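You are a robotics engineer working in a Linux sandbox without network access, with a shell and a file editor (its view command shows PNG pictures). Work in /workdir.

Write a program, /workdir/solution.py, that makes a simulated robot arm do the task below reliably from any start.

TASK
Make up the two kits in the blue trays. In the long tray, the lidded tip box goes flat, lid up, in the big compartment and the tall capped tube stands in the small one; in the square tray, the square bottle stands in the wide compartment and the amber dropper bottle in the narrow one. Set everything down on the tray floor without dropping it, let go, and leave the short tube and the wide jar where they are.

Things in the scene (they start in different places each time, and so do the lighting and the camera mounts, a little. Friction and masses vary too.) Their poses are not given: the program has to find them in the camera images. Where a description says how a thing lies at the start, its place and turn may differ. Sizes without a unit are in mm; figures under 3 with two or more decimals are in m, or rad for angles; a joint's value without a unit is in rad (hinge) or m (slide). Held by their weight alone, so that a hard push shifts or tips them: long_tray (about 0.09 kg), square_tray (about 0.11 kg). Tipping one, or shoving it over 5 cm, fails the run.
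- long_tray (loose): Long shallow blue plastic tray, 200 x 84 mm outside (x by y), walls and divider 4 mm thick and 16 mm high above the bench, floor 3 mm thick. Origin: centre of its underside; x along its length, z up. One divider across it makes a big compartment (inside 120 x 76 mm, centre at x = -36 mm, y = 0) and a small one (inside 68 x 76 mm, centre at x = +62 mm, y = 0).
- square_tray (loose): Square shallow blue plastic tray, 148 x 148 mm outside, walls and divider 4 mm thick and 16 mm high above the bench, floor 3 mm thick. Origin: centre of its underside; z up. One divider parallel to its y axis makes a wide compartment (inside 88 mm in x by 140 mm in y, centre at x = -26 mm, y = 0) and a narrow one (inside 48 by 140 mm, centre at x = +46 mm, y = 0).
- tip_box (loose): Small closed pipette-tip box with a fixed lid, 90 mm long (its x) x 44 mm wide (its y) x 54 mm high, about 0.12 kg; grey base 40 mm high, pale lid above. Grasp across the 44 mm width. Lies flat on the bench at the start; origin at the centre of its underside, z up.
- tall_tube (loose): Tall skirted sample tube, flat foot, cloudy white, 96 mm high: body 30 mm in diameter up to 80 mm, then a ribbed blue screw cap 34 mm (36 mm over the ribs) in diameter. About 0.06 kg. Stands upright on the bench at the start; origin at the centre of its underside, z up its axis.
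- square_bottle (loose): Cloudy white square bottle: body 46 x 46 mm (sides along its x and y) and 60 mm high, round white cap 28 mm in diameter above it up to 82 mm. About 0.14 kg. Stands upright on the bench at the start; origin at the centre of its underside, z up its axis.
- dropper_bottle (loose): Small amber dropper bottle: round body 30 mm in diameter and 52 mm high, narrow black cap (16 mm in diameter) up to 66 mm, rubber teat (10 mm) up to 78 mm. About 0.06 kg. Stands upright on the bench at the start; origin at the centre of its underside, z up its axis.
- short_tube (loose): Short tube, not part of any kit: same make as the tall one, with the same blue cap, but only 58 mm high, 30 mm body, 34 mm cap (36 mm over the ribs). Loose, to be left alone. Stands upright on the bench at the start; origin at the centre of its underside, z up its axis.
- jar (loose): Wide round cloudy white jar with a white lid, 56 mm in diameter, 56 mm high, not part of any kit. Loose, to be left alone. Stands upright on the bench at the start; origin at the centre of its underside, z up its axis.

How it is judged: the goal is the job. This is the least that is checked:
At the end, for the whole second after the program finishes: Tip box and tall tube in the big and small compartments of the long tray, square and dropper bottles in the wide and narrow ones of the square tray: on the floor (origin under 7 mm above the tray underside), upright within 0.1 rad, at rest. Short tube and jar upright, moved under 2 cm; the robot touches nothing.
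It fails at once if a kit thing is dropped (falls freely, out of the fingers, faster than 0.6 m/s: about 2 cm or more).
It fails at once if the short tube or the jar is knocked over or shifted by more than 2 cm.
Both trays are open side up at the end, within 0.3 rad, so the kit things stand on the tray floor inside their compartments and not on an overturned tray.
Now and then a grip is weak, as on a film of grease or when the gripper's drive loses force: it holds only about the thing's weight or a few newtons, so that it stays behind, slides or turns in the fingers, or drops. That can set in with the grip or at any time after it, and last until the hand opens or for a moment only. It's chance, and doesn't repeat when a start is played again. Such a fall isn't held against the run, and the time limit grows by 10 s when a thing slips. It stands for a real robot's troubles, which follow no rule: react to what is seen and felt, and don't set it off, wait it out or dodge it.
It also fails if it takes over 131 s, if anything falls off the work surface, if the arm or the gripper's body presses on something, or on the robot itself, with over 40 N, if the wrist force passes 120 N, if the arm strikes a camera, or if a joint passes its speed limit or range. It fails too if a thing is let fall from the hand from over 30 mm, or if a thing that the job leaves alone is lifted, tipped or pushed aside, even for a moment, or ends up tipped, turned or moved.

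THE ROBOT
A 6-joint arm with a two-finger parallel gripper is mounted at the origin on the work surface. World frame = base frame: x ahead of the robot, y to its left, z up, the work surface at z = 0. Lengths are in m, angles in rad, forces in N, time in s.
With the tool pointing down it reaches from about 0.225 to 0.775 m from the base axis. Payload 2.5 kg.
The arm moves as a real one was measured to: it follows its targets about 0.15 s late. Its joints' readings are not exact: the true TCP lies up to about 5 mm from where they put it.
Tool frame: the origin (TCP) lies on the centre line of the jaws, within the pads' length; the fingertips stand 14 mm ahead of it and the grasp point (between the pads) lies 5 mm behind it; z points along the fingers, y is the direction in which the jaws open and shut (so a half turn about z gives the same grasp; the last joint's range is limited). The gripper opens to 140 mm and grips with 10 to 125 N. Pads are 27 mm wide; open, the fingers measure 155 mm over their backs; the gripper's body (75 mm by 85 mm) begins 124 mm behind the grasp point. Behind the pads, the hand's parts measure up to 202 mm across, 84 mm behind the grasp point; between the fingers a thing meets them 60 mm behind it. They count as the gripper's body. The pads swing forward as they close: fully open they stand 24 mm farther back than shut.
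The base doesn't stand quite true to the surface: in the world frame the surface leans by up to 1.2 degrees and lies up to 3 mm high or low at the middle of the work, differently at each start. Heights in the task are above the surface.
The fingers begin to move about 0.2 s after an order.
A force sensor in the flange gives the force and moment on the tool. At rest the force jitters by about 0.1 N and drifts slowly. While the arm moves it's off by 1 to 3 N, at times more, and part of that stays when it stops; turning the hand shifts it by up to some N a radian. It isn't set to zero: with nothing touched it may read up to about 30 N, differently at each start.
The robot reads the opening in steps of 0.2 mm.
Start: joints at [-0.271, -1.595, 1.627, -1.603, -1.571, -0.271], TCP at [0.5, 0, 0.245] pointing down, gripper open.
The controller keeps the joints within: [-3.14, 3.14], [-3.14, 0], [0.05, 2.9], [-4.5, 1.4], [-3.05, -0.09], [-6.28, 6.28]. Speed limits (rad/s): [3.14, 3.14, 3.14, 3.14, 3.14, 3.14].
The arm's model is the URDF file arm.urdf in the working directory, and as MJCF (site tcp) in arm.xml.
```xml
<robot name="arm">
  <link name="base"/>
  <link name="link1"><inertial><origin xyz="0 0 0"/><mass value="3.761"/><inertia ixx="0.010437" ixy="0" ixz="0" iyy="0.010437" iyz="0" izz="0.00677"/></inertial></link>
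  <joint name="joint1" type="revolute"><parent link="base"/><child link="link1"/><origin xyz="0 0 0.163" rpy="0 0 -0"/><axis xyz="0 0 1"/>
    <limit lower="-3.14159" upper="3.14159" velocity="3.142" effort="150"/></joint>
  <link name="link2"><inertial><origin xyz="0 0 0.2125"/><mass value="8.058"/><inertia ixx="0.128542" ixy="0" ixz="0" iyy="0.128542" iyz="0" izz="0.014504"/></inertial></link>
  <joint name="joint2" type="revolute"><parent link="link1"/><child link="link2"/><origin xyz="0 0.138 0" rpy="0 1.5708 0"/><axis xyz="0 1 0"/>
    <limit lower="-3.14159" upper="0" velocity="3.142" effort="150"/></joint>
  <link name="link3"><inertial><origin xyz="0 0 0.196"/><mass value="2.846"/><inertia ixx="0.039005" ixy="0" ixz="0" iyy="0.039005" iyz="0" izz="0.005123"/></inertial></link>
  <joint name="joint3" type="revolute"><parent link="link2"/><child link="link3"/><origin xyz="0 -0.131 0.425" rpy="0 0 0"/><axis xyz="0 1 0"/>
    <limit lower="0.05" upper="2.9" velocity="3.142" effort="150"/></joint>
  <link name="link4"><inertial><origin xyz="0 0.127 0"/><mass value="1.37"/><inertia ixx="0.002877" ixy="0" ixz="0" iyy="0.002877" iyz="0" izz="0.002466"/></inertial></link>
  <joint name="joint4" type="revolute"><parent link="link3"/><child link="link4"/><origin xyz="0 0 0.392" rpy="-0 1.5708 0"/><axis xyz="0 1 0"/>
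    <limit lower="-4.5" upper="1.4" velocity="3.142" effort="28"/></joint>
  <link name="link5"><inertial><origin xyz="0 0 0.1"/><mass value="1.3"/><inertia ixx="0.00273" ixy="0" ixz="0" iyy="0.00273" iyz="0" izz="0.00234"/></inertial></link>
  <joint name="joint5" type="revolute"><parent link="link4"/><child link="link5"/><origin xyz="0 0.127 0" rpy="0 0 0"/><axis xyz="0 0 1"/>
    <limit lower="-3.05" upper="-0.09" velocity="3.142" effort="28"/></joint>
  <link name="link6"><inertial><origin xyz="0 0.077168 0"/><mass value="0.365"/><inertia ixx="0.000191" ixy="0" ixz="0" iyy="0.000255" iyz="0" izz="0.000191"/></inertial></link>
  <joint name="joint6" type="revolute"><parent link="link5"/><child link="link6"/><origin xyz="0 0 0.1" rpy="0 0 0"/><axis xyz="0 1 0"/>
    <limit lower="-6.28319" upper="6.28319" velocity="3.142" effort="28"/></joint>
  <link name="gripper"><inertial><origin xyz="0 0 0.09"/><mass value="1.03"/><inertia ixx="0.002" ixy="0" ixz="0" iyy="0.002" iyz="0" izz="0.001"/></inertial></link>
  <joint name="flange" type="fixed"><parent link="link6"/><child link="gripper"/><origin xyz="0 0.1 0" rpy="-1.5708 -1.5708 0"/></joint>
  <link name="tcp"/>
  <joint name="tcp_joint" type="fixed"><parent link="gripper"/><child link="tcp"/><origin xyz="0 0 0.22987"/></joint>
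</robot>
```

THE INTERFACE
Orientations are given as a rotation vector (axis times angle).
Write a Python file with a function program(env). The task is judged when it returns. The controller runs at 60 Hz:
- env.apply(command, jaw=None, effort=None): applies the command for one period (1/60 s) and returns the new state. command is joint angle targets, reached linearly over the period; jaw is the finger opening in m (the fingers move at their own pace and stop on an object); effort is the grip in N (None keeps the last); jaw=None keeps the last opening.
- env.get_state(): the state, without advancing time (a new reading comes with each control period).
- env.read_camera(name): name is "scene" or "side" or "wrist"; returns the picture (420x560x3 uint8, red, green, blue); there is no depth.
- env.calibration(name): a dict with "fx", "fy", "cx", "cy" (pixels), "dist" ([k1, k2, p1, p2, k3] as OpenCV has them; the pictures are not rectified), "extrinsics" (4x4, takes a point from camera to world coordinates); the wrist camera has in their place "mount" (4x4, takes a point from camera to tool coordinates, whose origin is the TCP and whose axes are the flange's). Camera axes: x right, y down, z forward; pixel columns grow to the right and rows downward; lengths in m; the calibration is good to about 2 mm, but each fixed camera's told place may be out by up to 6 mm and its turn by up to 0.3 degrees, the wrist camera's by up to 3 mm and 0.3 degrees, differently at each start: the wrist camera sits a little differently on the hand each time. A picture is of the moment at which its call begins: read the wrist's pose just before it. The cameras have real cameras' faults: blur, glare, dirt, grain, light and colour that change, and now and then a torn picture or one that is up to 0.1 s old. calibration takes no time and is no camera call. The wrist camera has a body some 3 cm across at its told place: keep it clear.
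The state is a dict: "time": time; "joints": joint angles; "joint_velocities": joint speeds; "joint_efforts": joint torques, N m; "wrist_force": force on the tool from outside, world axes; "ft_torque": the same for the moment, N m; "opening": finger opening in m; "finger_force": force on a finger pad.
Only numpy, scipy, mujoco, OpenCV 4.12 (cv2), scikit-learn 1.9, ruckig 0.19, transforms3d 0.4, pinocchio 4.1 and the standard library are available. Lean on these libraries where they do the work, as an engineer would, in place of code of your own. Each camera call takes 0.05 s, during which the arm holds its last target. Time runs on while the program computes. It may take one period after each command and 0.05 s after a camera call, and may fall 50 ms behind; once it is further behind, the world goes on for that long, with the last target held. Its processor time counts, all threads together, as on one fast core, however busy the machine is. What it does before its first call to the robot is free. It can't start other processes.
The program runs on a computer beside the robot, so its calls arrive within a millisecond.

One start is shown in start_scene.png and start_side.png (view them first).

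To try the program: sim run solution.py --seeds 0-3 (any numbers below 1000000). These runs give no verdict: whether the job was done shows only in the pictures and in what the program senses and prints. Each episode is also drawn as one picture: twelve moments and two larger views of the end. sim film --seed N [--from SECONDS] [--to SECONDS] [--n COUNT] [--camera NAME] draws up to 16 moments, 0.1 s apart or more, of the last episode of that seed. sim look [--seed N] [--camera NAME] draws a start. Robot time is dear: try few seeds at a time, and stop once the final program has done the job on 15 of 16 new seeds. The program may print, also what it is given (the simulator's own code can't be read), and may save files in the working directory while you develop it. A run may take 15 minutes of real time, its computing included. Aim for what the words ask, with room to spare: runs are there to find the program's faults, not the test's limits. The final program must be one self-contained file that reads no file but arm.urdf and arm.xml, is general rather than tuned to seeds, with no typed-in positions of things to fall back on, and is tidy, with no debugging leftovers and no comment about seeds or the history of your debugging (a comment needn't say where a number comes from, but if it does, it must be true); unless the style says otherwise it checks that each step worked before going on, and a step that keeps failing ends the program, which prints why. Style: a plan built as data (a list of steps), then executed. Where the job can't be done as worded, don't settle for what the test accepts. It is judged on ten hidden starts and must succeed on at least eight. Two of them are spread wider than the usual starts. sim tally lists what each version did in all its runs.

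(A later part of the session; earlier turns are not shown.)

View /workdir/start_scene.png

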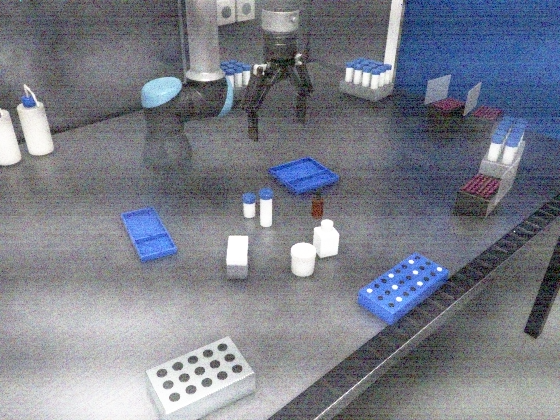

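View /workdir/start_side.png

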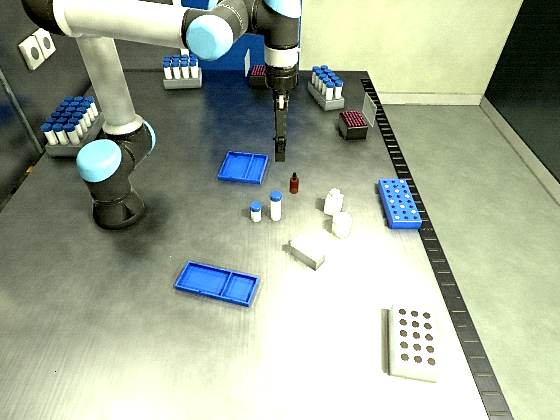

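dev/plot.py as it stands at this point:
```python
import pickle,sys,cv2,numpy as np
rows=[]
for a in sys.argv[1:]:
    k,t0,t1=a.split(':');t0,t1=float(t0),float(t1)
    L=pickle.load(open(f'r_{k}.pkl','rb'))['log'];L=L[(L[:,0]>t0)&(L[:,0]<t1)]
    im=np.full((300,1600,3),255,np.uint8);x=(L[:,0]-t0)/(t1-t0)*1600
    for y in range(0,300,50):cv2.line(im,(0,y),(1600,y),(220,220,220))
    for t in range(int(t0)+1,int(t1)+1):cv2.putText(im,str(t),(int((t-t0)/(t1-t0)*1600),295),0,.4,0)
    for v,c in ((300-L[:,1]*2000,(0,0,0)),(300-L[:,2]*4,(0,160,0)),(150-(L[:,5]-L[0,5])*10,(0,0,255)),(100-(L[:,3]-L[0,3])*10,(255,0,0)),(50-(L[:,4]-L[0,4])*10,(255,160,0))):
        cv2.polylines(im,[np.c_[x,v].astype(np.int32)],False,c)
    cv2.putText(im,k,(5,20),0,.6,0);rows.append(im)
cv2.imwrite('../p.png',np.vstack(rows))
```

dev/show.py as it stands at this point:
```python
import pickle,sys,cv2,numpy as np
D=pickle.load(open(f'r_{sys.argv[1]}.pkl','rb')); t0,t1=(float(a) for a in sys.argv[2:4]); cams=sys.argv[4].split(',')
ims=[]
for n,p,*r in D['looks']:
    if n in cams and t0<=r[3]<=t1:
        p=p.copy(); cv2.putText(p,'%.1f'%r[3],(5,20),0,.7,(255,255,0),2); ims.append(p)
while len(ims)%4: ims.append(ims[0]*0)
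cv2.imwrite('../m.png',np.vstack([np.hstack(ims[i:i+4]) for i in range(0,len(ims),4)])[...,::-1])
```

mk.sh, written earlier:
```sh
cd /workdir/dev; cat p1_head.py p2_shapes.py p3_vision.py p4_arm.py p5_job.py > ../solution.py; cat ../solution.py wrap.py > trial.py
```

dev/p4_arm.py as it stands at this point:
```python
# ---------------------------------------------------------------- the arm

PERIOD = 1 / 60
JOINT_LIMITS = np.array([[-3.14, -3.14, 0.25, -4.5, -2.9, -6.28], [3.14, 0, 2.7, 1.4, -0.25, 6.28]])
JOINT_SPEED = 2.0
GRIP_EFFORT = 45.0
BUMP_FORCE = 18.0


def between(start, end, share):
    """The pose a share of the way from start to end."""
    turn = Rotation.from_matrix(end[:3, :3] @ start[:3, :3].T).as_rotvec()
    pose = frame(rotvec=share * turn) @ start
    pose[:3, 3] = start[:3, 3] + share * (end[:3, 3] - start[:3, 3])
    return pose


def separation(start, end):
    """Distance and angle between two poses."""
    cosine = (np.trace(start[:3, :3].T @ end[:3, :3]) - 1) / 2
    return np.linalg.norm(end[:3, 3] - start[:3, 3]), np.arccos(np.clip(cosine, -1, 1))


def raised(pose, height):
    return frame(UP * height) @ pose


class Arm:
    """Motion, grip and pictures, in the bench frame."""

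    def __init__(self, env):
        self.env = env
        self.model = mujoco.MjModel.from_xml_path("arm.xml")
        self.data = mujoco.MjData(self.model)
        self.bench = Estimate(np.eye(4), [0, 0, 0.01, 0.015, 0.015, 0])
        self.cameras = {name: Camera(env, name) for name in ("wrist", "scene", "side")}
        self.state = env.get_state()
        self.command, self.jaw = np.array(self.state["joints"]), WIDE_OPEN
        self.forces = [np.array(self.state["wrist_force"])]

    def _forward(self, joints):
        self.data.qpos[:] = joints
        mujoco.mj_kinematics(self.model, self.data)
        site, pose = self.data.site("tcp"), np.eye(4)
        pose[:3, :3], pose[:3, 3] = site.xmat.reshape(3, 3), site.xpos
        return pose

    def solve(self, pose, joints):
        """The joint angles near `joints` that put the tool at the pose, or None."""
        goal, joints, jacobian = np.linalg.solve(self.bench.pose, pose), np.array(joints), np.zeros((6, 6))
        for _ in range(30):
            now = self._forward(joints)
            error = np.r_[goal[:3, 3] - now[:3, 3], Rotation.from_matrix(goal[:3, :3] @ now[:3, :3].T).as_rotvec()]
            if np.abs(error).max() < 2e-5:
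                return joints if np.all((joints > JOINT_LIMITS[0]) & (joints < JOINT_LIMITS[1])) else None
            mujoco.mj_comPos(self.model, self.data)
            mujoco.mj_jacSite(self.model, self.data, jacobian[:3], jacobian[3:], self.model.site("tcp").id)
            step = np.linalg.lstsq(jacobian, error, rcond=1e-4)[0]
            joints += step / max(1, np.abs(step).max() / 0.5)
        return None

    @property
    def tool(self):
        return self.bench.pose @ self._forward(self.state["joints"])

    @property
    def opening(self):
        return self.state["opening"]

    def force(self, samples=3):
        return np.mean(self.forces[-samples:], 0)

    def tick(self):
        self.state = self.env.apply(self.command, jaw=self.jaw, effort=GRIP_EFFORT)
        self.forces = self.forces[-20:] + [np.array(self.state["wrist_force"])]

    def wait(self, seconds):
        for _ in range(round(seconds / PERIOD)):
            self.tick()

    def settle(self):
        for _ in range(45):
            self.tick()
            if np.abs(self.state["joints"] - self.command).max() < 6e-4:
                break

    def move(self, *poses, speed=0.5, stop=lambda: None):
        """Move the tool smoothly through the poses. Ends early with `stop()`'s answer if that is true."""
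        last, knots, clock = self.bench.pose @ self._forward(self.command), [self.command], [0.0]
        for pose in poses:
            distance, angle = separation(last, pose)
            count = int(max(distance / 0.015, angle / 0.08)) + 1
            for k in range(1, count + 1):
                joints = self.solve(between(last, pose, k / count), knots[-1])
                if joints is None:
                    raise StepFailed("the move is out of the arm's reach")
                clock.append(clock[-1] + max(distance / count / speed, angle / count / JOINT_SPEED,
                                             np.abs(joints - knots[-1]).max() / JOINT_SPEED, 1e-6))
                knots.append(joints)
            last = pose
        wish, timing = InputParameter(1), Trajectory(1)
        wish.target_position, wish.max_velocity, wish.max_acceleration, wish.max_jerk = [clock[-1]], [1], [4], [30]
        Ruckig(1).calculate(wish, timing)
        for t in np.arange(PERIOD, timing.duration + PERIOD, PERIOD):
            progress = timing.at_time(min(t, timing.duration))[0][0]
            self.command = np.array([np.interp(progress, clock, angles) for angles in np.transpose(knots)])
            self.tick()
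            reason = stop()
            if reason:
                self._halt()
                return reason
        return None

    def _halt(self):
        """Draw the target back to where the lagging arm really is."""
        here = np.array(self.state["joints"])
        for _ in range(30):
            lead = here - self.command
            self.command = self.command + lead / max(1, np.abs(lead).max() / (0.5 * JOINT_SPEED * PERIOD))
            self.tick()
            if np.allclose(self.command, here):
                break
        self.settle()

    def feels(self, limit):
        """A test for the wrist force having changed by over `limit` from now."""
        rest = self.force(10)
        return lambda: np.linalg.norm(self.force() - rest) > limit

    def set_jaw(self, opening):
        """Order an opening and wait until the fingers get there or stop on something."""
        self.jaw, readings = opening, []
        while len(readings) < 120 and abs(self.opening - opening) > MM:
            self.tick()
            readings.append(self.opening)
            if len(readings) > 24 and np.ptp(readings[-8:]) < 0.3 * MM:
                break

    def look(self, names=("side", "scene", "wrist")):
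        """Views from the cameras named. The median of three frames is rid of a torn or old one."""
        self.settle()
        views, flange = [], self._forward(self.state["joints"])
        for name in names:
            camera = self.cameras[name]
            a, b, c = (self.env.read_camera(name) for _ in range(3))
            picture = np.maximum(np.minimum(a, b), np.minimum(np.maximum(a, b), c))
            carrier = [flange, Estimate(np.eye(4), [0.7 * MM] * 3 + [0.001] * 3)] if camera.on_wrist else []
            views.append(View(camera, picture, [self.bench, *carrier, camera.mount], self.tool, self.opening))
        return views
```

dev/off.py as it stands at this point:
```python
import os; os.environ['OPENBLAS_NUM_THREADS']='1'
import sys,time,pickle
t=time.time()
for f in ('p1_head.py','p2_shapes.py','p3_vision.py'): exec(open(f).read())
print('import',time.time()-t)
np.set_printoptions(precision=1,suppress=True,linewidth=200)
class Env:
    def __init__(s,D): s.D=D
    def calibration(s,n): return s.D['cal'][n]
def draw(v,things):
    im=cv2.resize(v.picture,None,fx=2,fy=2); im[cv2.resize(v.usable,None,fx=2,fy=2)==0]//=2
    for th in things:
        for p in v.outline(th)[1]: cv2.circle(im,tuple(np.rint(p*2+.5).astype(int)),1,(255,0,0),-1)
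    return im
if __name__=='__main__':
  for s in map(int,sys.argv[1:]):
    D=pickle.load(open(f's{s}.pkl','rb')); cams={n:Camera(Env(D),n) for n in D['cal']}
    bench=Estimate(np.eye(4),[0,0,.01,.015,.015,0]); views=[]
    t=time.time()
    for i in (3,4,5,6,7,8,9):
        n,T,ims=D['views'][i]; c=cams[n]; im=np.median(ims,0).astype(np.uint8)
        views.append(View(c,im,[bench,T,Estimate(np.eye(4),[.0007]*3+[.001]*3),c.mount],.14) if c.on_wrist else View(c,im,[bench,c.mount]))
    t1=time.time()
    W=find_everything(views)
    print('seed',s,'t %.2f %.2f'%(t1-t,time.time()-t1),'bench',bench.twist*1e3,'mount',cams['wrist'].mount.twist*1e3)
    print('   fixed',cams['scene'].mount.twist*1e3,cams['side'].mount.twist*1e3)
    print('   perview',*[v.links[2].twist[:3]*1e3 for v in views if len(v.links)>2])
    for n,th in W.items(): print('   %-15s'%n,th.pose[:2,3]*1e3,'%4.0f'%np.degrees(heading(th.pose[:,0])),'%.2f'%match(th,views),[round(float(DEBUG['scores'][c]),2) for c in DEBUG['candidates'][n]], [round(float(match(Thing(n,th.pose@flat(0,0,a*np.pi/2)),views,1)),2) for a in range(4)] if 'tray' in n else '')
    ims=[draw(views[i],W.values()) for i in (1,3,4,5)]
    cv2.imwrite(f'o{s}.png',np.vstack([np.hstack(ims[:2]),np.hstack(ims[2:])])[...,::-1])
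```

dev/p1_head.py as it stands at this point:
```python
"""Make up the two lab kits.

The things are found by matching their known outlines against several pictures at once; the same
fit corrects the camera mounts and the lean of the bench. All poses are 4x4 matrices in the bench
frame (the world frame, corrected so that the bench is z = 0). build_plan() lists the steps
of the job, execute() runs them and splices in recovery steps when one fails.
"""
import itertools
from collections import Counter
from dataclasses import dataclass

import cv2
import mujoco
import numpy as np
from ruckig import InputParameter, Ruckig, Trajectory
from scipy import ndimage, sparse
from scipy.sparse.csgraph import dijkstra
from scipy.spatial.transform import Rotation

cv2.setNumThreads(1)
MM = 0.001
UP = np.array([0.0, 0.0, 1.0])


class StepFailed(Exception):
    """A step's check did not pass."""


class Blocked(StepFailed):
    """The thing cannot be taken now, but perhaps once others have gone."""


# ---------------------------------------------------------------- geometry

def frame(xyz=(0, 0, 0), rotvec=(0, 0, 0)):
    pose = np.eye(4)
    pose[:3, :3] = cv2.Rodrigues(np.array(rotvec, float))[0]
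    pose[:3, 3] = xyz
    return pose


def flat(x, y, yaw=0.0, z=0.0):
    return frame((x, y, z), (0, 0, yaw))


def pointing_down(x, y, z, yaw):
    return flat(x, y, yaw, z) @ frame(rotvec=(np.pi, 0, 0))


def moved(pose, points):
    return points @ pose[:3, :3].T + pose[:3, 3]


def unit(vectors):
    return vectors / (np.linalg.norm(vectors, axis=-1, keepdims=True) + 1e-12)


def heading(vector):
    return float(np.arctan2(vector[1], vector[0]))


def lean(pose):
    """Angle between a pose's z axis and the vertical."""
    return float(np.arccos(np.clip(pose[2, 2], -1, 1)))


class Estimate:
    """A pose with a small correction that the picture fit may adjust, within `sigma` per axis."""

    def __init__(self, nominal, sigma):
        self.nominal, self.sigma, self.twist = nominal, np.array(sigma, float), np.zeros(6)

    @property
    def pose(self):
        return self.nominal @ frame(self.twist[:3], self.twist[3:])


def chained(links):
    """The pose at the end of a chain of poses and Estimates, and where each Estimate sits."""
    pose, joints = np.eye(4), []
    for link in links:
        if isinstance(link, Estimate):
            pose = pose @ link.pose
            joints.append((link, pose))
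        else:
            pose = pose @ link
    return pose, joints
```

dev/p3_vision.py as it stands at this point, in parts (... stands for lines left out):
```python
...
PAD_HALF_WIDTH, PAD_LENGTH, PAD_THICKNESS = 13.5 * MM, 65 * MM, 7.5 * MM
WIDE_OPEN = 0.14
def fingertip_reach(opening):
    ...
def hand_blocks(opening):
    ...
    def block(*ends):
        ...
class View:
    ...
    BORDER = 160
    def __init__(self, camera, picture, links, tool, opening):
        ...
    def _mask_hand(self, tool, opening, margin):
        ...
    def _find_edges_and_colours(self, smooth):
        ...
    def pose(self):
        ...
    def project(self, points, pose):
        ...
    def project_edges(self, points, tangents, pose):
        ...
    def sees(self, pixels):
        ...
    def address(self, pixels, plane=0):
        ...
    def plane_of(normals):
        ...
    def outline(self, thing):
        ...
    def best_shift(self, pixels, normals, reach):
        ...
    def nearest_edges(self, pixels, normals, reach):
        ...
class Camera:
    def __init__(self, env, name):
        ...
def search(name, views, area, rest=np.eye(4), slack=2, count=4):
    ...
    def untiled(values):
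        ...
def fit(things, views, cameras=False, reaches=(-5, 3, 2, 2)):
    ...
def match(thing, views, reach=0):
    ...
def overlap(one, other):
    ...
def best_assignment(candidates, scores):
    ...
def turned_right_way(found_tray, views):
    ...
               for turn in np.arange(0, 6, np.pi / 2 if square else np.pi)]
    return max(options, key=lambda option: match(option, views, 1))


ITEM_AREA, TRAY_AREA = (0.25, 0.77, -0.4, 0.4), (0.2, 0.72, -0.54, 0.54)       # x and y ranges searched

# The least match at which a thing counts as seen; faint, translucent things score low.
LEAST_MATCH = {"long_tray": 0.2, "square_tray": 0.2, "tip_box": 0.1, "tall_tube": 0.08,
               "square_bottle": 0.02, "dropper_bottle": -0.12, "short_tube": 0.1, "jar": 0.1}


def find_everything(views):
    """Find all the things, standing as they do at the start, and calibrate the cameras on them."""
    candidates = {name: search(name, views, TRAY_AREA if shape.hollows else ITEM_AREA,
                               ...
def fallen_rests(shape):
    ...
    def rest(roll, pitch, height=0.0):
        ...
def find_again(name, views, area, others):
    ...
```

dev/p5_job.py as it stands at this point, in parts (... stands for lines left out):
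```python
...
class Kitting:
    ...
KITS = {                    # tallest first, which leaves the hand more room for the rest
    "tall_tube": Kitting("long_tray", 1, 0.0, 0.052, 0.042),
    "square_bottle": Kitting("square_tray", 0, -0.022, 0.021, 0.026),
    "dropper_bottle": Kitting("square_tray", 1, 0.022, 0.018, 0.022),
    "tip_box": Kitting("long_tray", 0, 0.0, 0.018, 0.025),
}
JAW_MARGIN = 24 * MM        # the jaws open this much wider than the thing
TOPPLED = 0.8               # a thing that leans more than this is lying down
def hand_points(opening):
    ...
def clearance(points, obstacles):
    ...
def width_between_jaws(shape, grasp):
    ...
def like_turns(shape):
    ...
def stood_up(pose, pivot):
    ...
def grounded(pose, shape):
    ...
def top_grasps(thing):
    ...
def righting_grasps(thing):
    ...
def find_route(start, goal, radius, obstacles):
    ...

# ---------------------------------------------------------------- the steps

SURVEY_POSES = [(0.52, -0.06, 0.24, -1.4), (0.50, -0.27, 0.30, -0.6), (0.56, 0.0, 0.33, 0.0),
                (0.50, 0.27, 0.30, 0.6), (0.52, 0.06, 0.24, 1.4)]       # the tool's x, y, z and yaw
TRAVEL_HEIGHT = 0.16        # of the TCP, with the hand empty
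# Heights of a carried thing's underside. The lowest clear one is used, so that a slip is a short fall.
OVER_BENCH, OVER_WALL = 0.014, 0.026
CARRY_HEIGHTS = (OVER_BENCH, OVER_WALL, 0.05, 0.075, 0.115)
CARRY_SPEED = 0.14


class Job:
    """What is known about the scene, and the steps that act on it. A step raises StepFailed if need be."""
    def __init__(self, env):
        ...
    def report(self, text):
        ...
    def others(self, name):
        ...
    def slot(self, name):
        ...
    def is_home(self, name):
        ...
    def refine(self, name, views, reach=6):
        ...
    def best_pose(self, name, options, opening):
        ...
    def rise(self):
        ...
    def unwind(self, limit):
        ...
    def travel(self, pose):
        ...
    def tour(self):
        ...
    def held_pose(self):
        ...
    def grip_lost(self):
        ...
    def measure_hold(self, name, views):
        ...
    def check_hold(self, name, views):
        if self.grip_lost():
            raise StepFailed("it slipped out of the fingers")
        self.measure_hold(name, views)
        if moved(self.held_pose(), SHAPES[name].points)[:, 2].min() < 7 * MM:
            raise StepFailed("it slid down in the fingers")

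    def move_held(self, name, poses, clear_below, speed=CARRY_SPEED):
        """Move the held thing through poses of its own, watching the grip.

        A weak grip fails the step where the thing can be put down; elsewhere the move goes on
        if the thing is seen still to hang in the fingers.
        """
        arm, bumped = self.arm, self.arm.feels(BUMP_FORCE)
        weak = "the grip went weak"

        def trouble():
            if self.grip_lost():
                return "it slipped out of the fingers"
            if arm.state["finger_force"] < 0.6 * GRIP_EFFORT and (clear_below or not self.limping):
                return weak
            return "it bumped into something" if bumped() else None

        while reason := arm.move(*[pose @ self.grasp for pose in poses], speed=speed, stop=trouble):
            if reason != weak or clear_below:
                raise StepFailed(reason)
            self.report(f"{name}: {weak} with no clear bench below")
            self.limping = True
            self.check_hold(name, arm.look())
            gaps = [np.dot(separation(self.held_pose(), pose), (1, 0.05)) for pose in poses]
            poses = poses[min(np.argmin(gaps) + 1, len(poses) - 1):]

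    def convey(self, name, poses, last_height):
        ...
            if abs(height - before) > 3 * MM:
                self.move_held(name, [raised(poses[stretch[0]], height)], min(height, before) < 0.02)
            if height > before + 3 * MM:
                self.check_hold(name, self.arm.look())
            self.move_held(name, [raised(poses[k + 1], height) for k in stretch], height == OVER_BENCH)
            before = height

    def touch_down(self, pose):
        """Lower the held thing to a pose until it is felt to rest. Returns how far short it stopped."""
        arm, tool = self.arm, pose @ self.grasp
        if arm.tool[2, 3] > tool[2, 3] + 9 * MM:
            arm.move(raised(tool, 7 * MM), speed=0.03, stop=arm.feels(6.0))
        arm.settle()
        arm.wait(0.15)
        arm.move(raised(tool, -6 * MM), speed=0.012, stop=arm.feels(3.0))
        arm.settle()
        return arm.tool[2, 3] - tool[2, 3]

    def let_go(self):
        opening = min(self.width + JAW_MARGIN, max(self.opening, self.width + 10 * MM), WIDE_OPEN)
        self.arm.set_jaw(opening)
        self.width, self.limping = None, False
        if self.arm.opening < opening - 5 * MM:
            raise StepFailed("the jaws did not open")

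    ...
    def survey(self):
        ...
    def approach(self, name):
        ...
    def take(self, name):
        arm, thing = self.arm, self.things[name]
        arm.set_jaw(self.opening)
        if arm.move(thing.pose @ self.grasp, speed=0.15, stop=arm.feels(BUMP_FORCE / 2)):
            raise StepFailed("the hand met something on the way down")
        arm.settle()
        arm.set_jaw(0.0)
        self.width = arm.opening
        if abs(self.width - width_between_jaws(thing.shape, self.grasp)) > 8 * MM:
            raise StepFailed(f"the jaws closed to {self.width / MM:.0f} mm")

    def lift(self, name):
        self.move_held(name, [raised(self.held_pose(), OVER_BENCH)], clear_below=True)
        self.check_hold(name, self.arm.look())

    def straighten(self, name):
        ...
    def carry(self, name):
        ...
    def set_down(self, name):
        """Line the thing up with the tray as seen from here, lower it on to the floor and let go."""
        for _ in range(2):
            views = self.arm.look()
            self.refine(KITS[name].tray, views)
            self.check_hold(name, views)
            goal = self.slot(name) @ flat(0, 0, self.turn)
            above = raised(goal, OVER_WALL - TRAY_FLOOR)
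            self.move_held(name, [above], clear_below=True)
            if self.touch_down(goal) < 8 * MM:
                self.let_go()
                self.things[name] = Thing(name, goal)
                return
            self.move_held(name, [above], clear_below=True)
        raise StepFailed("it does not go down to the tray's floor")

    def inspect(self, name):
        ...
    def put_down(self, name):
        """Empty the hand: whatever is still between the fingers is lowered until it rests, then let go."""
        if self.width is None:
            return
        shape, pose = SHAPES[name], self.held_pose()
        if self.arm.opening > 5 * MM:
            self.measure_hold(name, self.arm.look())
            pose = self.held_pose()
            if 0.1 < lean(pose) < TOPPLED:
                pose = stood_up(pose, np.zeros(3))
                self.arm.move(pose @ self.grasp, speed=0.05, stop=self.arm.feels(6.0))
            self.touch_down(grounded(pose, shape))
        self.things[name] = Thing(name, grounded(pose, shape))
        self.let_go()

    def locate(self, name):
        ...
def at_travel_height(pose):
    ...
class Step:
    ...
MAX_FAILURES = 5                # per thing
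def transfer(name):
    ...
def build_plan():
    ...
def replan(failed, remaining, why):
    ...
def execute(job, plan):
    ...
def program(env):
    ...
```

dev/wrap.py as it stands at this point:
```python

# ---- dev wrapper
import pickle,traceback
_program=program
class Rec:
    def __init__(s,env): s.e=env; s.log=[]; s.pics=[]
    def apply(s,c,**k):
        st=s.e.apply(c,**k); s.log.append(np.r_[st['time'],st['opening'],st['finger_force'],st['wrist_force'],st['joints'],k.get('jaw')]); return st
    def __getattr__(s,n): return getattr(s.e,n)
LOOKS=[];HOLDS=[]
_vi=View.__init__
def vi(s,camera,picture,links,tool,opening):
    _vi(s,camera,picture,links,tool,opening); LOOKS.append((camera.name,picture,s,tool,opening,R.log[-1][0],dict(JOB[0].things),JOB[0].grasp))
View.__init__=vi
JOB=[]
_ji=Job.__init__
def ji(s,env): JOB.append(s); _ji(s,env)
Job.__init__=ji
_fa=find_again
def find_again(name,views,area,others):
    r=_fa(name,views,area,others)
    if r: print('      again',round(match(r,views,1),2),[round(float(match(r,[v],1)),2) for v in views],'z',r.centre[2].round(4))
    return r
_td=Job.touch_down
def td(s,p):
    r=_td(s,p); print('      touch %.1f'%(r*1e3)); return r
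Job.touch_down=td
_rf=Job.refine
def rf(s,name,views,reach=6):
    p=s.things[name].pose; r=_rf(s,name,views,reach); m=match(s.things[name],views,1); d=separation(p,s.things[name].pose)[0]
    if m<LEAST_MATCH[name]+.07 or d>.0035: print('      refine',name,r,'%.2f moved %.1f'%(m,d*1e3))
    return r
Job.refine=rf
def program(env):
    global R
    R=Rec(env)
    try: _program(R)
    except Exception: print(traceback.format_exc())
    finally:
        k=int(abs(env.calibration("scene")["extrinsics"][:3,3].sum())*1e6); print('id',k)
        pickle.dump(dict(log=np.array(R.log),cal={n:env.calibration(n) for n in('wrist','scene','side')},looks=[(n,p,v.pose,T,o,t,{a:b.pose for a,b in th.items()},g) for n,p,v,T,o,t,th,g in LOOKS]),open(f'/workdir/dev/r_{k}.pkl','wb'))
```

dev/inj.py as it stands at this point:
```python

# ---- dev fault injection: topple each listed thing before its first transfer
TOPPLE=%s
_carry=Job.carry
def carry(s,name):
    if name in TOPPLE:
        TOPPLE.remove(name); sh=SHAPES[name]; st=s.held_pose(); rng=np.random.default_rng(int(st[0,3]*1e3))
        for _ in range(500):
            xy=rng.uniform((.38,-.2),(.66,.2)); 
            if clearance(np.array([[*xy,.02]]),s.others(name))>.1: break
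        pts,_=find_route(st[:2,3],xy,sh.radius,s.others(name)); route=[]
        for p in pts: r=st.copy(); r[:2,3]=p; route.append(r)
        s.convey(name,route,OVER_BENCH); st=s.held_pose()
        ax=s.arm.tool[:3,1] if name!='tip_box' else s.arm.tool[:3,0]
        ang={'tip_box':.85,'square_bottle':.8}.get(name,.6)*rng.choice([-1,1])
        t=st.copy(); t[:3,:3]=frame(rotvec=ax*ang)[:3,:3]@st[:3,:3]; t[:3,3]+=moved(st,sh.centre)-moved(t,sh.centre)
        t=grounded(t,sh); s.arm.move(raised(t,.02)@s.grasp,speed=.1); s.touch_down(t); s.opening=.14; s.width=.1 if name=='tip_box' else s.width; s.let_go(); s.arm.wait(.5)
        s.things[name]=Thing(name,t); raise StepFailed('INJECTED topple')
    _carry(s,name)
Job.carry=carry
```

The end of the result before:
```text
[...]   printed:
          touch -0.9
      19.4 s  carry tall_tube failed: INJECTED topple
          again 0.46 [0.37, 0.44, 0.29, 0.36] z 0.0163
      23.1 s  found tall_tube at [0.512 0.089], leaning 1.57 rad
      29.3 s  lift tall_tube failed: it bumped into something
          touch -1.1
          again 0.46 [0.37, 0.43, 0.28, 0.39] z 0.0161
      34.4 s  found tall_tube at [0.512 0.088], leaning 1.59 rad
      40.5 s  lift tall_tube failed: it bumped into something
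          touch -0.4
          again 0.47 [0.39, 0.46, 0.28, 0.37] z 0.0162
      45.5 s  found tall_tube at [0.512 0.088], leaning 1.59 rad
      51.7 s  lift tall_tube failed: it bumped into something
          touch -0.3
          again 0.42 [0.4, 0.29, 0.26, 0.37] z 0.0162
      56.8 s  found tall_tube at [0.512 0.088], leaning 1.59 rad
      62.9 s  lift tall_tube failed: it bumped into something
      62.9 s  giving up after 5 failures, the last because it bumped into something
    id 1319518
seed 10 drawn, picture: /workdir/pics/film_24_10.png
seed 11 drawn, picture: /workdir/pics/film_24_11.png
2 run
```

```bash
cd /workdir/dev; ls -t r_*.pkl | head -4; python plot.py 1319518:24:32 1231461:31:37 1231461:59:65 $(ls -t r_*.pkl | head -3 | grep -v -e 1319518 -e 1231461 | tr -dc 0-9):34:41
```

View /workdir/p.png

```bash
cd /workdir; sim film --seed 10 --from 24 --to 41 --n 12 --camera side
```

```text
r_1319518.pkl
r_1231461.pkl
r_1313144.pkl
r_1300465.pkl
```

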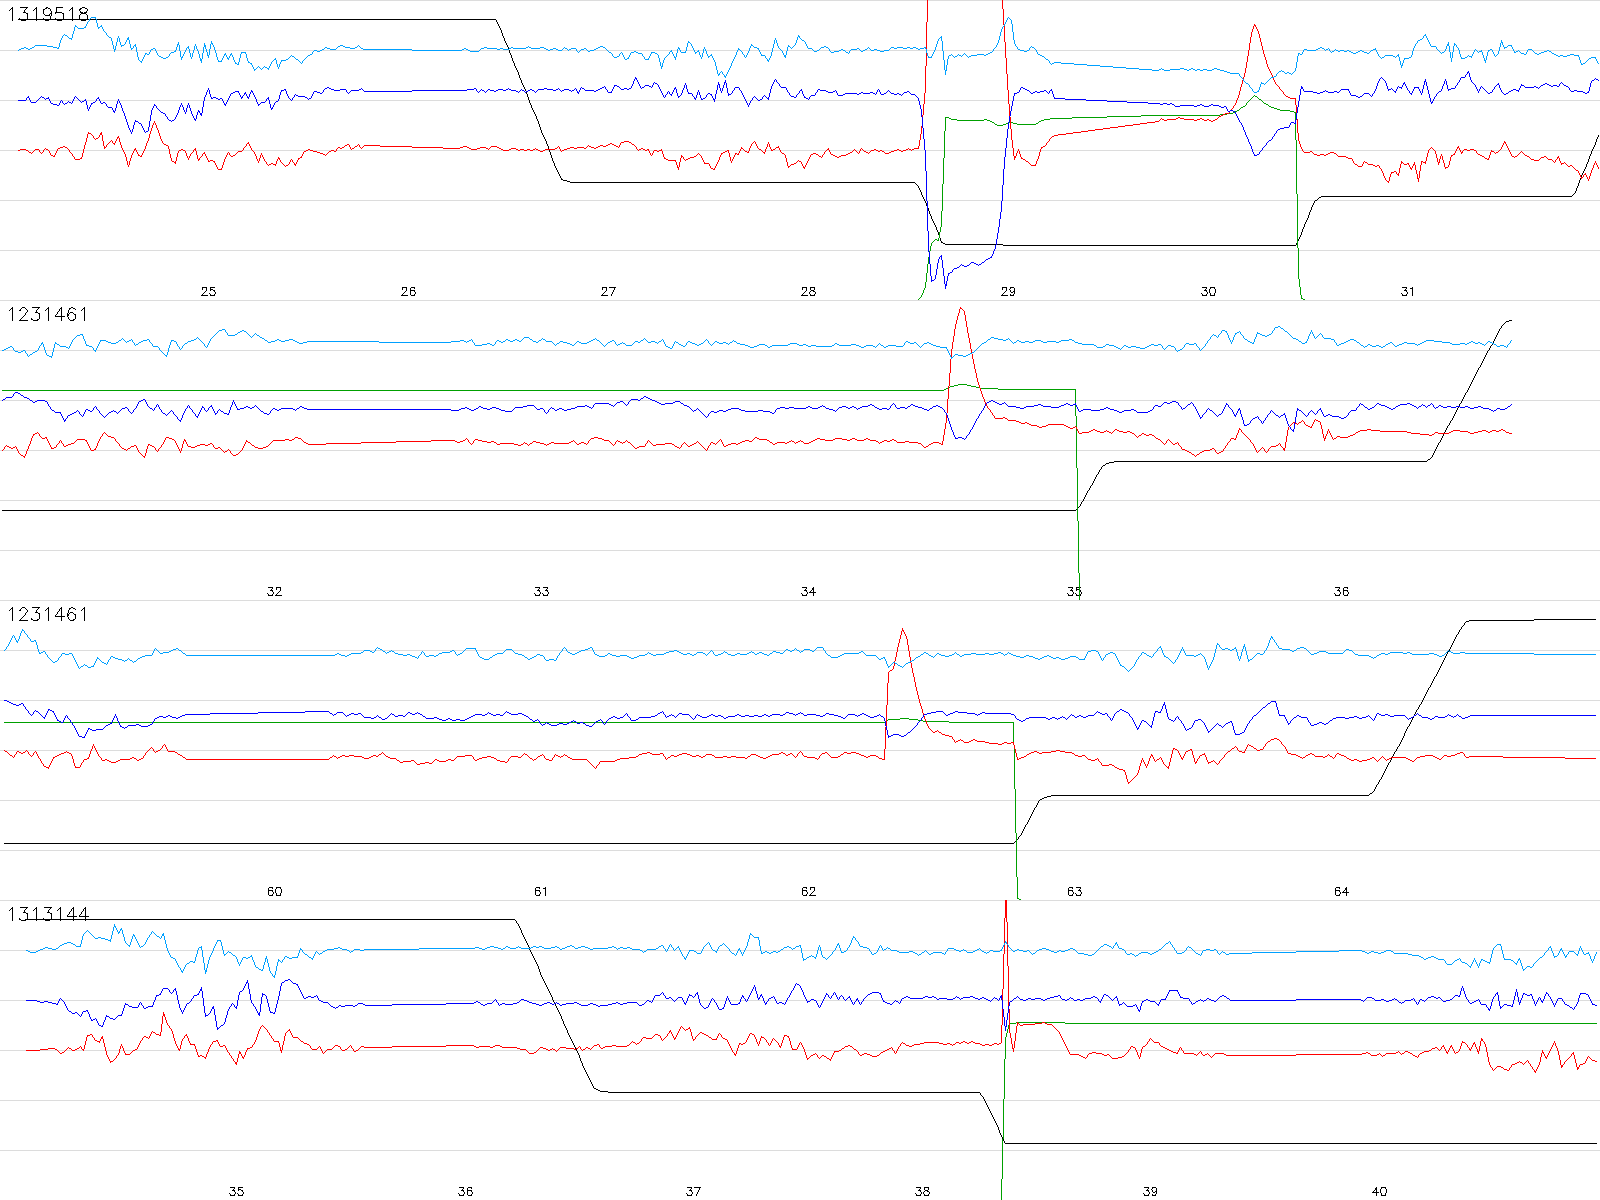

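```text
picture: /workdir/pics/part_0_10.png
```

View /workdir/pics/part_0_10.png

```bash
cd /workdir/dev; python show.py 1231461 24 38 wrist; python - <<'E'
import pickle,numpy as np
np.set_printoptions(precision=4,suppress=True)
D=pickle.load(open('r_1231461.pkl','rb'));L=D['log'];L=L[(L[:,0]>26)&(L[:,0]<35)]
for r in L[::12]: print(r[:6].round(4))
E
```

View /workdir/m.png

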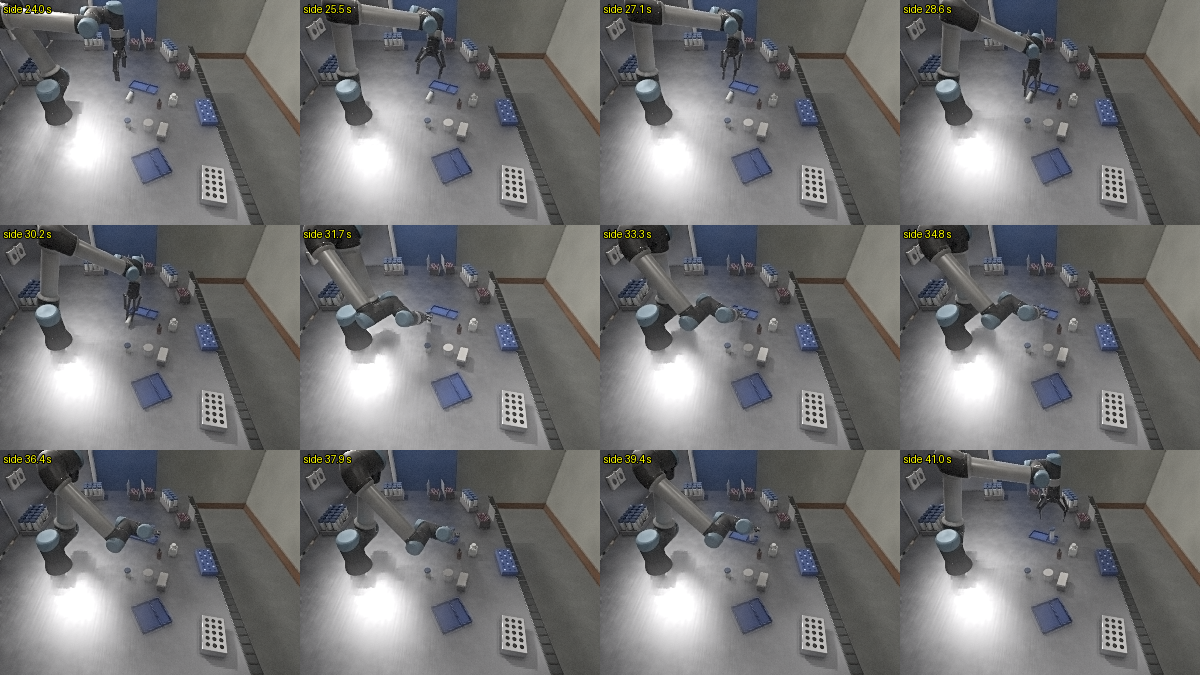

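```text
[ 26.0167   0.1401   0.       1.9115 -15.7933   2.4812]
[ 26.2167   0.0969   0.       2.0516 -15.8463   2.329 ]
[ 26.4167   0.0699   0.       1.9416 -15.901    2.5855]
[ 26.6167   0.0699   0.       2.1502 -16.0676   3.9006]
[ 26.8167   0.0699   0.       0.6194 -14.3857   2.7772]
[ 27.0167   0.0699   0.       2.1185 -15.5296   0.9792]
[ 27.2167   0.0699   0.       3.1235 -16.3949   0.916 ]
[ 27.4167   0.0699   0.       1.8332 -15.5415   1.2316]
[ 27.6167   0.0699   0.       1.964  -15.2444   1.9009]
[ 27.8167   0.0699   0.       1.9716 -16.0717   2.3124]
[ 28.0167   0.0677   0.       1.9832 -16.0132   2.0709]
[ 28.2167   0.0451  45.6439   1.5801 -16.0415   4.5356]
[ 28.4167   0.0451  45.3652   1.7022 -15.4132   0.2584]
[ 28.6167   0.0451  45.3673   1.54   -13.9392  -0.2397]
[ 28.8167   0.0451  45.3704   1.7239 -15.0932   0.0231]
[ 29.5667   0.0447  52.372    1.8503 -15.3347  -0.1519]
[ 29.7667   0.0447  52.3729   1.3796 -15.9778   0.0513]
[ 29.9667   0.0447  52.3739   1.8735 -15.36     0.9567]
[ 30.675    0.0447  52.3746   1.4913 -15.1412   0.5363]
[ 30.875    0.0447  52.375    2.6941 -16.4822   0.6629]
[ 31.075    0.0447  52.3747   3.2241 -16.6423  -0.2361]
[ 31.275    0.0447  52.3751   1.1671 -15.3104   0.7626]
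[ 31.475    0.0447  52.3748   1.8339 -15.6061  -0.0058]
[ 31.675    0.0447  52.3748   0.3998 -16.2674  -0.109 ]
[ 31.875    0.0447  52.3751   2.4873 -14.9219  -0.4504]
[ 32.075    0.0447  52.3752   1.6792 -15.4433   1.1236]
[ 32.7833   0.0447  52.375    1.5715 -15.8652   1.106 ]
[ 32.9833   0.0447  52.3749   1.9476 -15.1228   0.511 ]
[ 33.1833   0.0447  52.3743   1.8482 -15.6608   0.8575]
[ 33.3833   0.0447  52.3745   2.5876 -15.4694   0.2172]
[ 33.5833   0.0447  52.3751   1.871  -15.4828   0.4712]
[ 33.7833   0.0447  52.3756   1.4929 -15.8099   0.9758]
[ 33.9833   0.0447  52.3752   1.6522 -15.6764   0.7467]
[ 34.1833   0.0447  52.3754   1.7014 -15.8785   1.0495]
[ 34.3833   0.0447  52.3751   1.8257 -16.0198   0.866 ]
[ 34.5833   0.0447  53.656   -1.264  -16.8303  12.5423]
[ 34.7833   0.0447  52.7191   1.9416 -15.2431   3.0038]
[ 34.9833   0.0447  52.6834   2.0131 -15.3909   2.634 ]
```

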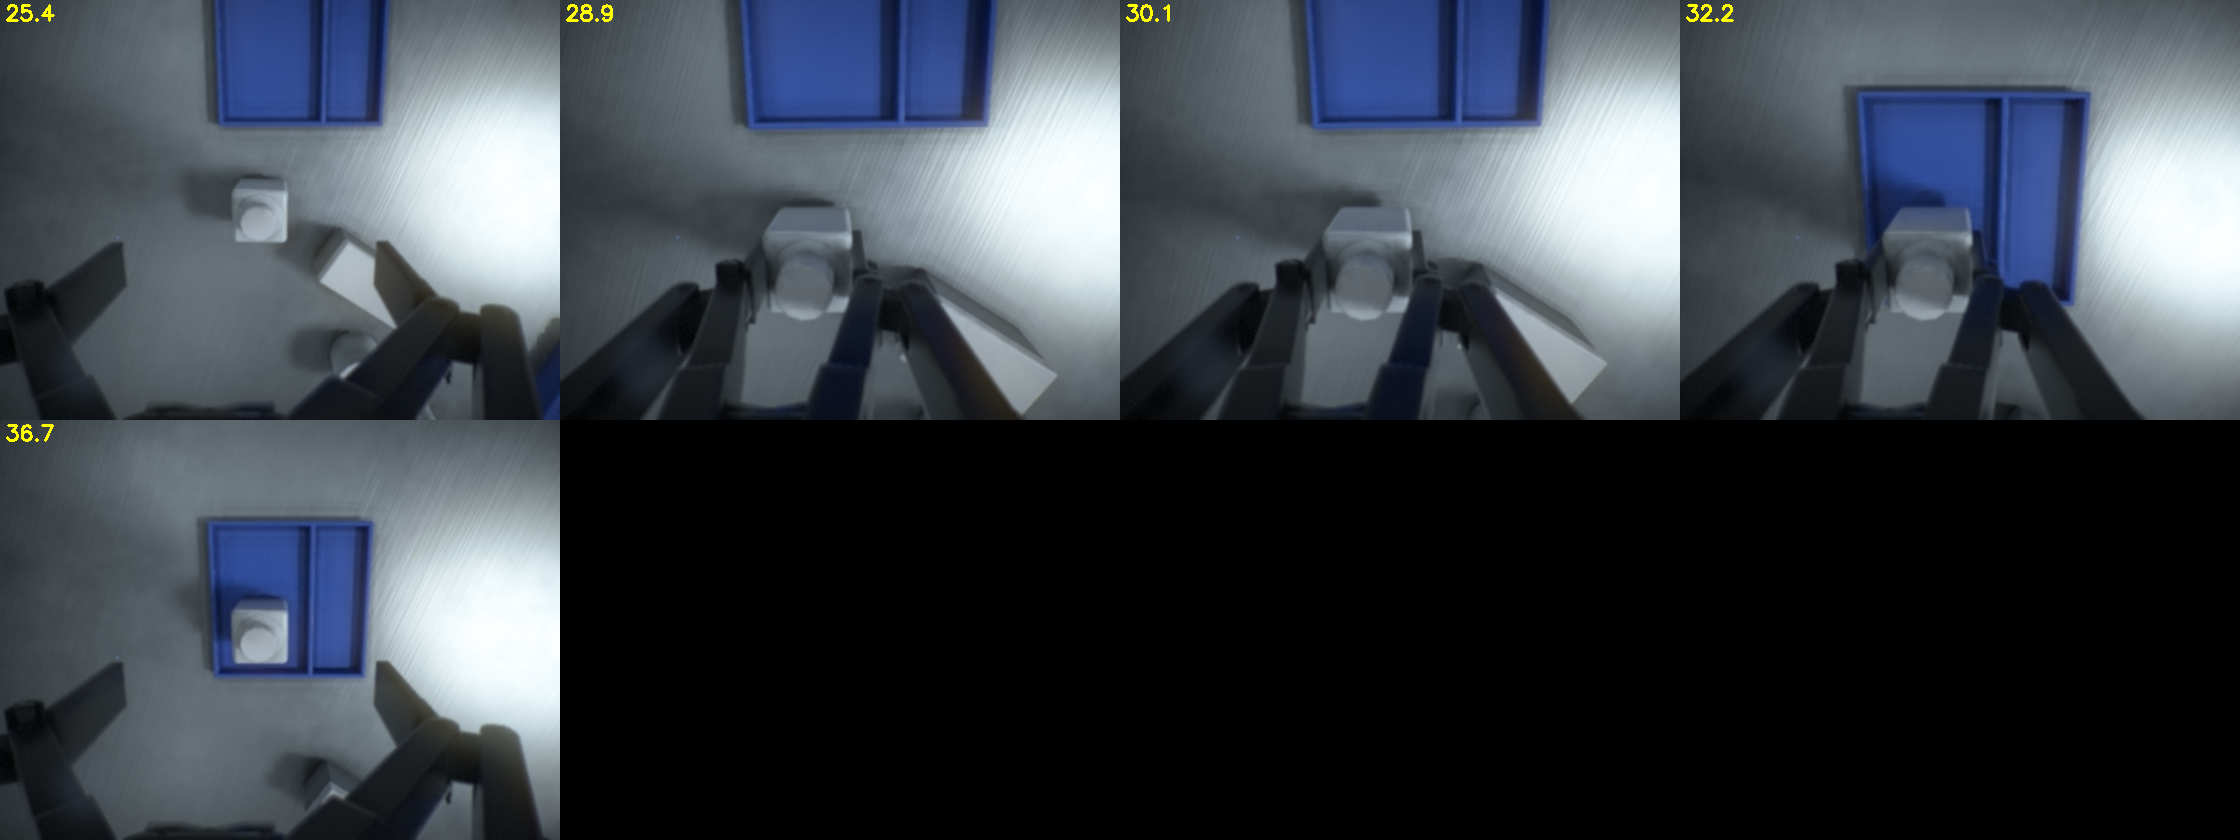

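```bash
cd /workdir/dev; python - <<'E'
s=open('p4_arm.py').read()
s=s.replace('''                return joints if np.all((joints > JOINT_LIMITS[0]) & (joints < JOINT_LIMITS[1])) else None
''','''                return joints if self._posture_is_safe(joints, now) else None
''')
s=s.replace('''    def solve(self, pose''','''    def _posture_is_safe(self, joints, tool):
        """Within the joints' range, the wrist above the things and the hand off the arm (after _forward)."""
        origins = self.data.xpos                    # of the world, links 1 to 6 and the gripper
        limbs = np.linspace(origins[[0, 2, 3]], [origins[1], origins[2] + 0.425 * self.data.xmat[2, 2::3], origins[4]], 9)
        hand = np.linspace(origins[7], tool[:3, 3], 5)
        return (np.all((joints > JOINT_LIMITS[0]) & (joints < JOINT_LIMITS[1])) and origins[4:7, 2].min() > 0.16
                and cdist(hand, limbs.reshape(-1, 3)).min() > 0.135)

    def solve(self, pose''')
s=s.replace('''    def set_jaw(self''','''    def lower_until_felt(self, pose):
        """Go down to the pose, or a little past it, until something is felt. Returns how far short that was."""
        if self.tool[2, 3] > pose[2, 3] + 10 * MM:
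            self.move(raised(pose, 8 * MM), speed=0.035, stop=self.feels(6.0))
        self.settle()
        self.wait(0.15)
        self.move(raised(pose, -6 * MM), speed=0.012, stop=self.feels(3.0))
        self.settle()
        return self.tool[2, 3] - pose[2, 3]

    def set_jaw(self''')
open('p4_arm.py','w').write(s)
s=open('p1_head.py').read()
s=s.replace("from scipy.spatial.transform","from scipy.spatial.distance import cdist\nfrom scipy.spatial.transform")
open('p1_head.py','w').write(s)
s=open('p3_vision.py').read()
s=s.replace('"long_tray": 0.2, "square_tray": 0.2','"long_tray": 0.16, "square_tray": 0.16')
open('p3_vision.py','w').write(s)
s=open('p5_job.py').read()
a=s.index('    def touch_down');b=s.index('    def let_go')
s=s[:a]+s[b:]
s=s.replace("self.touch_down(goal) < 8 * MM","self.arm.lower_until_felt(goal @ self.grasp) < 9.5 * MM").replace("self.touch_down(grounded(pose, shape))","self.arm.lower_until_felt(grounded(pose, shape) @ self.grasp)")
s=s.replace("OVER_BENCH, OVER_WALL = 0.014, 0.026","OVER_BENCH, OVER_WALL = 0.015, 0.029")
s=s.replace('''        arm.set_jaw(self.opening)
        if arm.move(thing.pose @ self.grasp, speed=0.15, stop=arm.feels(BUMP_FORCE / 2)):
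            raise StepFailed("the hand met something on the way down")
''','''        tool = thing.pose @ self.grasp
        tip_height = moved(tool, hand_points(self.opening))[:, 2].min()
        grazing = tip_height < 10 * MM
        arm.set_jaw(self.opening)
        if arm.move(raised(tool, 10 * MM * grazing), speed=0.15, stop=arm.feels(BUMP_FORCE / 2)):
            raise StepFailed("the hand met something on the way down")
        if grazing:     # too close to the bench to trust the cameras: feel for it, then back off
            arm.settle()
            short = arm.lower_until_felt(raised(tool, -tip_height))
            arm.move(raised(tool, short), speed=0.05)
''')
s=s.replace("def move_held(self, name, poses, clear_below, speed=CARRY_SPEED):","def move_held(self, name, poses, clear_below, bump=BUMP_FORCE):").replace("arm, bumped = self.arm, self.arm.feels(BUMP_FORCE)","arm, bumped = self.arm, self.arm.feels(bump)").replace("speed=speed, stop=trouble","speed=CARRY_SPEED, stop=trouble")
s=s.replace('''        self.move_held(name, [raised(self.held_pose(), OVER_BENCH)], clear_below=True)
''','''        """Closing may press the thing on the bench, so the force's change on lifting is no bump."""
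        self.move_held(name, [raised(self.held_pose(), OVER_BENCH)], clear_below=True, bump=np.inf)
''')
open('p5_job.py','w').write(s)
s=open('wrap.py').read()
s=s.replace("_td=Job.touch_down","_td=Arm.lower_until_felt").replace("Job.touch_down=td","Arm.lower_until_felt=td")
s=s.replace("        st=s.e.apply(c,**k);","        st=HOOK(s.e,c,k);").replace("_program=program\n","_program=program\ndef HOOK(e,c,k): return e.apply(c,**k)\n")
open('wrap.py','w').write(s)
s=open('inj.py').read()
s=s.replace("s.touch_down(t)","s.arm.lower_until_felt(t@s.grasp)")
open('inj.py','w').write(s)
E
cat > inj2.py <<'E'

# ---- dev fault injection: loosen the jaws mid-carry. mode: bench / wall, felt or not
FAULT=%s
ST=dict(name=None,on=None,n=0)
_carry2=Job.carry
def carry2(s,name):
    ST.update(name=name,n=0)
    try: _carry2(s,name)
    finally: ST['name']=None
Job.carry=carry2
def HOOK(e,c,k):
    j=JOB[0]; name=ST['name']
    if name in FAULT and ST['on'] is None:
        where,felt=FAULT[name]; ST['n']+=1; P=j.held_pose()
        if (where=='bench' and ST['n']>50 and P[2,3]<.018) or (where=='wall' and j.things[KITS[name].tray].distance(P[:3,3]*(1,1,0)+UP*.01)<.001):
            ST['on']=(j.width,felt); del FAULT[name]; j.report(f'INJECT {name} {where} {felt}')
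    if ST['on'] and k['jaw']>0: ST['on']=None
    if ST['on']:
        w,felt=ST['on']; st=e.apply(c,jaw=w+.003,effort=10)
        if not felt: st['finger_force']=45.
        return st
    return e.apply(c,**k)
E
sh mk.sh; (cat trial.py; sed "s/=%s/=['tall_tube','square_bottle','tip_box']/" inj.py) > trial2.py;  (cat trial.py; sed "s/=%s/={'tall_tube':('bench',True),'square_bottle':('bench',False),'dropper_bottle':('bench',False),'tip_box':('wall',True)}/" inj2.py) > trial3.py; cd ..; sim run dev/trial2.py --seeds 11-12; sim run dev/trial3.py --seeds 13-14
```

```text
seed 11: ran (69.78 s, 4.2 s of it while the program computed)
  peaks (forces smoothed over 0.04 s; joint_speed as a share of its limit): {'wrist_N': 14.62, 'joint_speed': 0.63}
  printed:
      13.3 s  lift tall_tube failed: the grip went weak
          touch -5.8
          again 0.48 [0.43, 0.22, 0.38, 0.48] z 0.048
      18.6 s  found tall_tube at [0.407 0.128], leaning 0.00 rad
          touch -0.4
      29.7 s  carry tall_tube failed: INJECTED topple
          again 0.44 [0.38, 0.3, 0.34, 0.4] z 0.0163
      33.5 s  found tall_tube at [0.493 0.121], leaning 1.55 rad
          touch 6.4
      41.6 s  take tall_tube failed: the jaws closed to 27 mm
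          touch 5.7
          again 0.43 [0.36, 0.26, 0.31, 0.42] z 0.0166
      47.0 s  found tall_tube at [0.494 0.121], leaning 1.57 rad
          touch 6.3
      55.0 s  take tall_tube failed: the jaws closed to 27 mm
          touch 5.4
          again 0.44 [0.35, 0.27, 0.34, 0.42] z 0.0168
      60.4 s  found tall_tube at [0.494 0.121], leaning 1.57 rad
          touch 6.2
      68.5 s  take tall_tube failed: the jaws closed to 27 mm
      68.5 s  giving up after 5 failures, the last because the jaws closed to 27 mm
    id 1319518
seed 12: stopped at 141.01 s: out of time (141.01 s, 6.04 s of it while the program computed)
  peaks (forces smoothed over 0.04 s; joint_speed as a share of its limit): {'wrist_N': 19.78, 'joint_speed': 0.63}
  printed:
          touch -0.2
      18.9 s  carry tall_tube failed: INJECTED topple
          again 0.44 [0.36, 0.46, 0.18, 0.41] z 0.0161
      22.5 s  found tall_tube at [0.456 0.033], leaning 1.57 rad
          touch 3.3
      30.8 s  take tall_tube failed: the jaws closed to 27 mm
          touch 1.6
          again 0.43 [0.34, 0.46, 0.16, 0.42] z 0.0161
      35.9 s  found tall_tube at [0.456 0.033], leaning 1.59 rad
          touch 3.2
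          touch 2.8
      57.9 s  tall_tube stands in its compartment
          touch 2.4
      69.7 s  carry square_bottle failed: INJECTED topple
          again 0.43 [0.38, 0.28, 0.35, 0.36] z 0.0217
      73.6 s  found square_bottle at [0.446 0.094], leaning 1.54 rad
          touch 3.4
          touch 5.9
          refine square_bottle True 0.27 moved 6.1
      95.0 s  square_bottle stands in its compartment
          refine square_tray True 0.18 moved 0.2
          touch -1.2
     113.7 s  dropper_bottle stands in its compartment
     115.0 s  square_bottle stands in its compartment
     122.6 s  carry tip_box failed: the move is out of the arm's reach
          touch -0.3
          again 0.44 [0.49, 0.29, 0.28, 0.32] z 0.027
     129.2 s  found tip_box at [0.475 0.058], leaning 0.00 rad
seed 11 drawn, picture: /workdir/pics/film_26_11.png
seed 12 drawn, picture: /workdir/pics/film_26_12.png
2 run
seed 13: stopped at 131.01 s: out of time (131.01 s, 10.32 s of it while the program computed)
  peaks (forces smoothed over 0.04 s; joint_speed as a share of its limit): {'wrist_N': 20.25, 'joint_speed': 0.63}
  printed:
      15.4 s  INJECT tall_tube bench True
      16.0 s  carry tall_tube failed: the grip went weak
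      16.1 s  tall_tube has shifted 7 mm and 0.13 rad in the fingers
          touch -5.8
          again 0.42 [0.44, 0.24, 0.24, 0.38] z 0.048
      23.2 s  found tall_tube at [0.577 0.217], leaning 0.00 rad
          touch -1.7
      41.0 s  tall_tube stands in its compartment
      47.8 s  INJECT square_bottle bench False
          refine square_tray False -0.17 moved 0.0
          touch -1.5
          refine square_tray False -0.15 moved 0.0
          refine square_bottle True 0.13 moved 20.6
      57.6 s  square_bottle stands in its compartment
      65.2 s  INJECT dropper_bottle bench False
          refine square_tray False -0.15 moved 0.0
          touch 1.4
          refine square_tray False -0.13 moved 0.0
          refine dropper_bottle False -0.33 moved 0.0
      76.8 s  inspect dropper_bottle failed: it is not seen standing in its compartment
          refine square_tray True 0.31 moved 75.1
          again 0.28 [0.3, 0.1, 0.24, 0.08, 0.33, -1.0, 0.27] z 0.039
      88.6 s  found dropper_bottle at [ 0.539 -0.123], leaning 0.00 rad
          touch 3.4
          refine dropper_bottle True -0.09 moved 3.5
     111.2 s  dropper_bottle stands in its compartment
     112.6 s  inspect square_bottle failed: it is not seen standing in its compartment
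          again 0.27 [0.3, 0.11, 0.17, 0.26] z 0.041
     115.5 s  found square_bottle at [0.451 0.418], leaning 0.00 rad
          touch 2.3
     128.8 s  square_bottle stands in its compartment
seed 14: stopped at 141.01 s: out of time (141.01 s, 11.3 s of it while the program computed)
  peaks (forces smoothed over 0.04 s; joint_speed as a share of its limit): {'wrist_N': 8.83, 'joint_speed': 0.63}
  printed:
      15.3 s  INJECT tall_tube bench True
      15.9 s  carry tall_tube failed: the grip went weak
      15.9 s  tall_tube has shifted 14 mm and 0.01 rad in the fingers
          touch -5.8
          again 0.51 [0.38, 0.38, 0.39, 0.49] z 0.048
      21.2 s  found tall_tube at [0.547 0.078], leaning 0.00 rad
          touch 3.0
      37.1 s  tall_tube stands in its compartment
      44.1 s  INJECT square_bottle bench False
      45.5 s  square_bottle has shifted 31 mm and 0.07 rad in the fingers
      45.5 s  carry square_bottle failed: it slid down in the fingers
          touch -5.8
          again 0.31 [0.26, 0.25, 0.22, 0.26] z 0.041
      50.9 s  found square_bottle at [0.569 0.213], leaning 0.00 rad
          touch 0.2
      64.6 s  square_bottle stands in its compartment
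      71.9 s  INJECT dropper_bottle bench False
          touch -5.8
          refine dropper_bottle False -0.31 moved 0.0
      83.0 s  inspect dropper_bottle failed: it is not seen standing in its compartment
          again 0.33 [0.22, 0.34, 0.22, 0.26, 0.33, -1.0, 0.21] z 0.039
      95.0 s  found dropper_bottle at [0.535 0.054], leaning 0.00 rad
     105.4 s  carry dropper_bottle failed: the grip went weak
          touch -5.8
          again 0.37 [0.25, 0.25, 0.32, 0.37] z 0.039
     112.2 s  found dropper_bottle at [0.535 0.054], leaning 0.00 rad
          touch -1.3
     128.2 s  dropper_bottle stands in its compartment
     129.5 s  square_bottle stands in its compartment
     140.2 s  INJECT tip_box wall True
     140.8 s  tip_box: the grip went weak with no clear bench below
seed 13 drawn, picture: /workdir/pics/film_28_13.png
seed 14 drawn, picture: /workdir/pics/film_28_14.png
2 run
```

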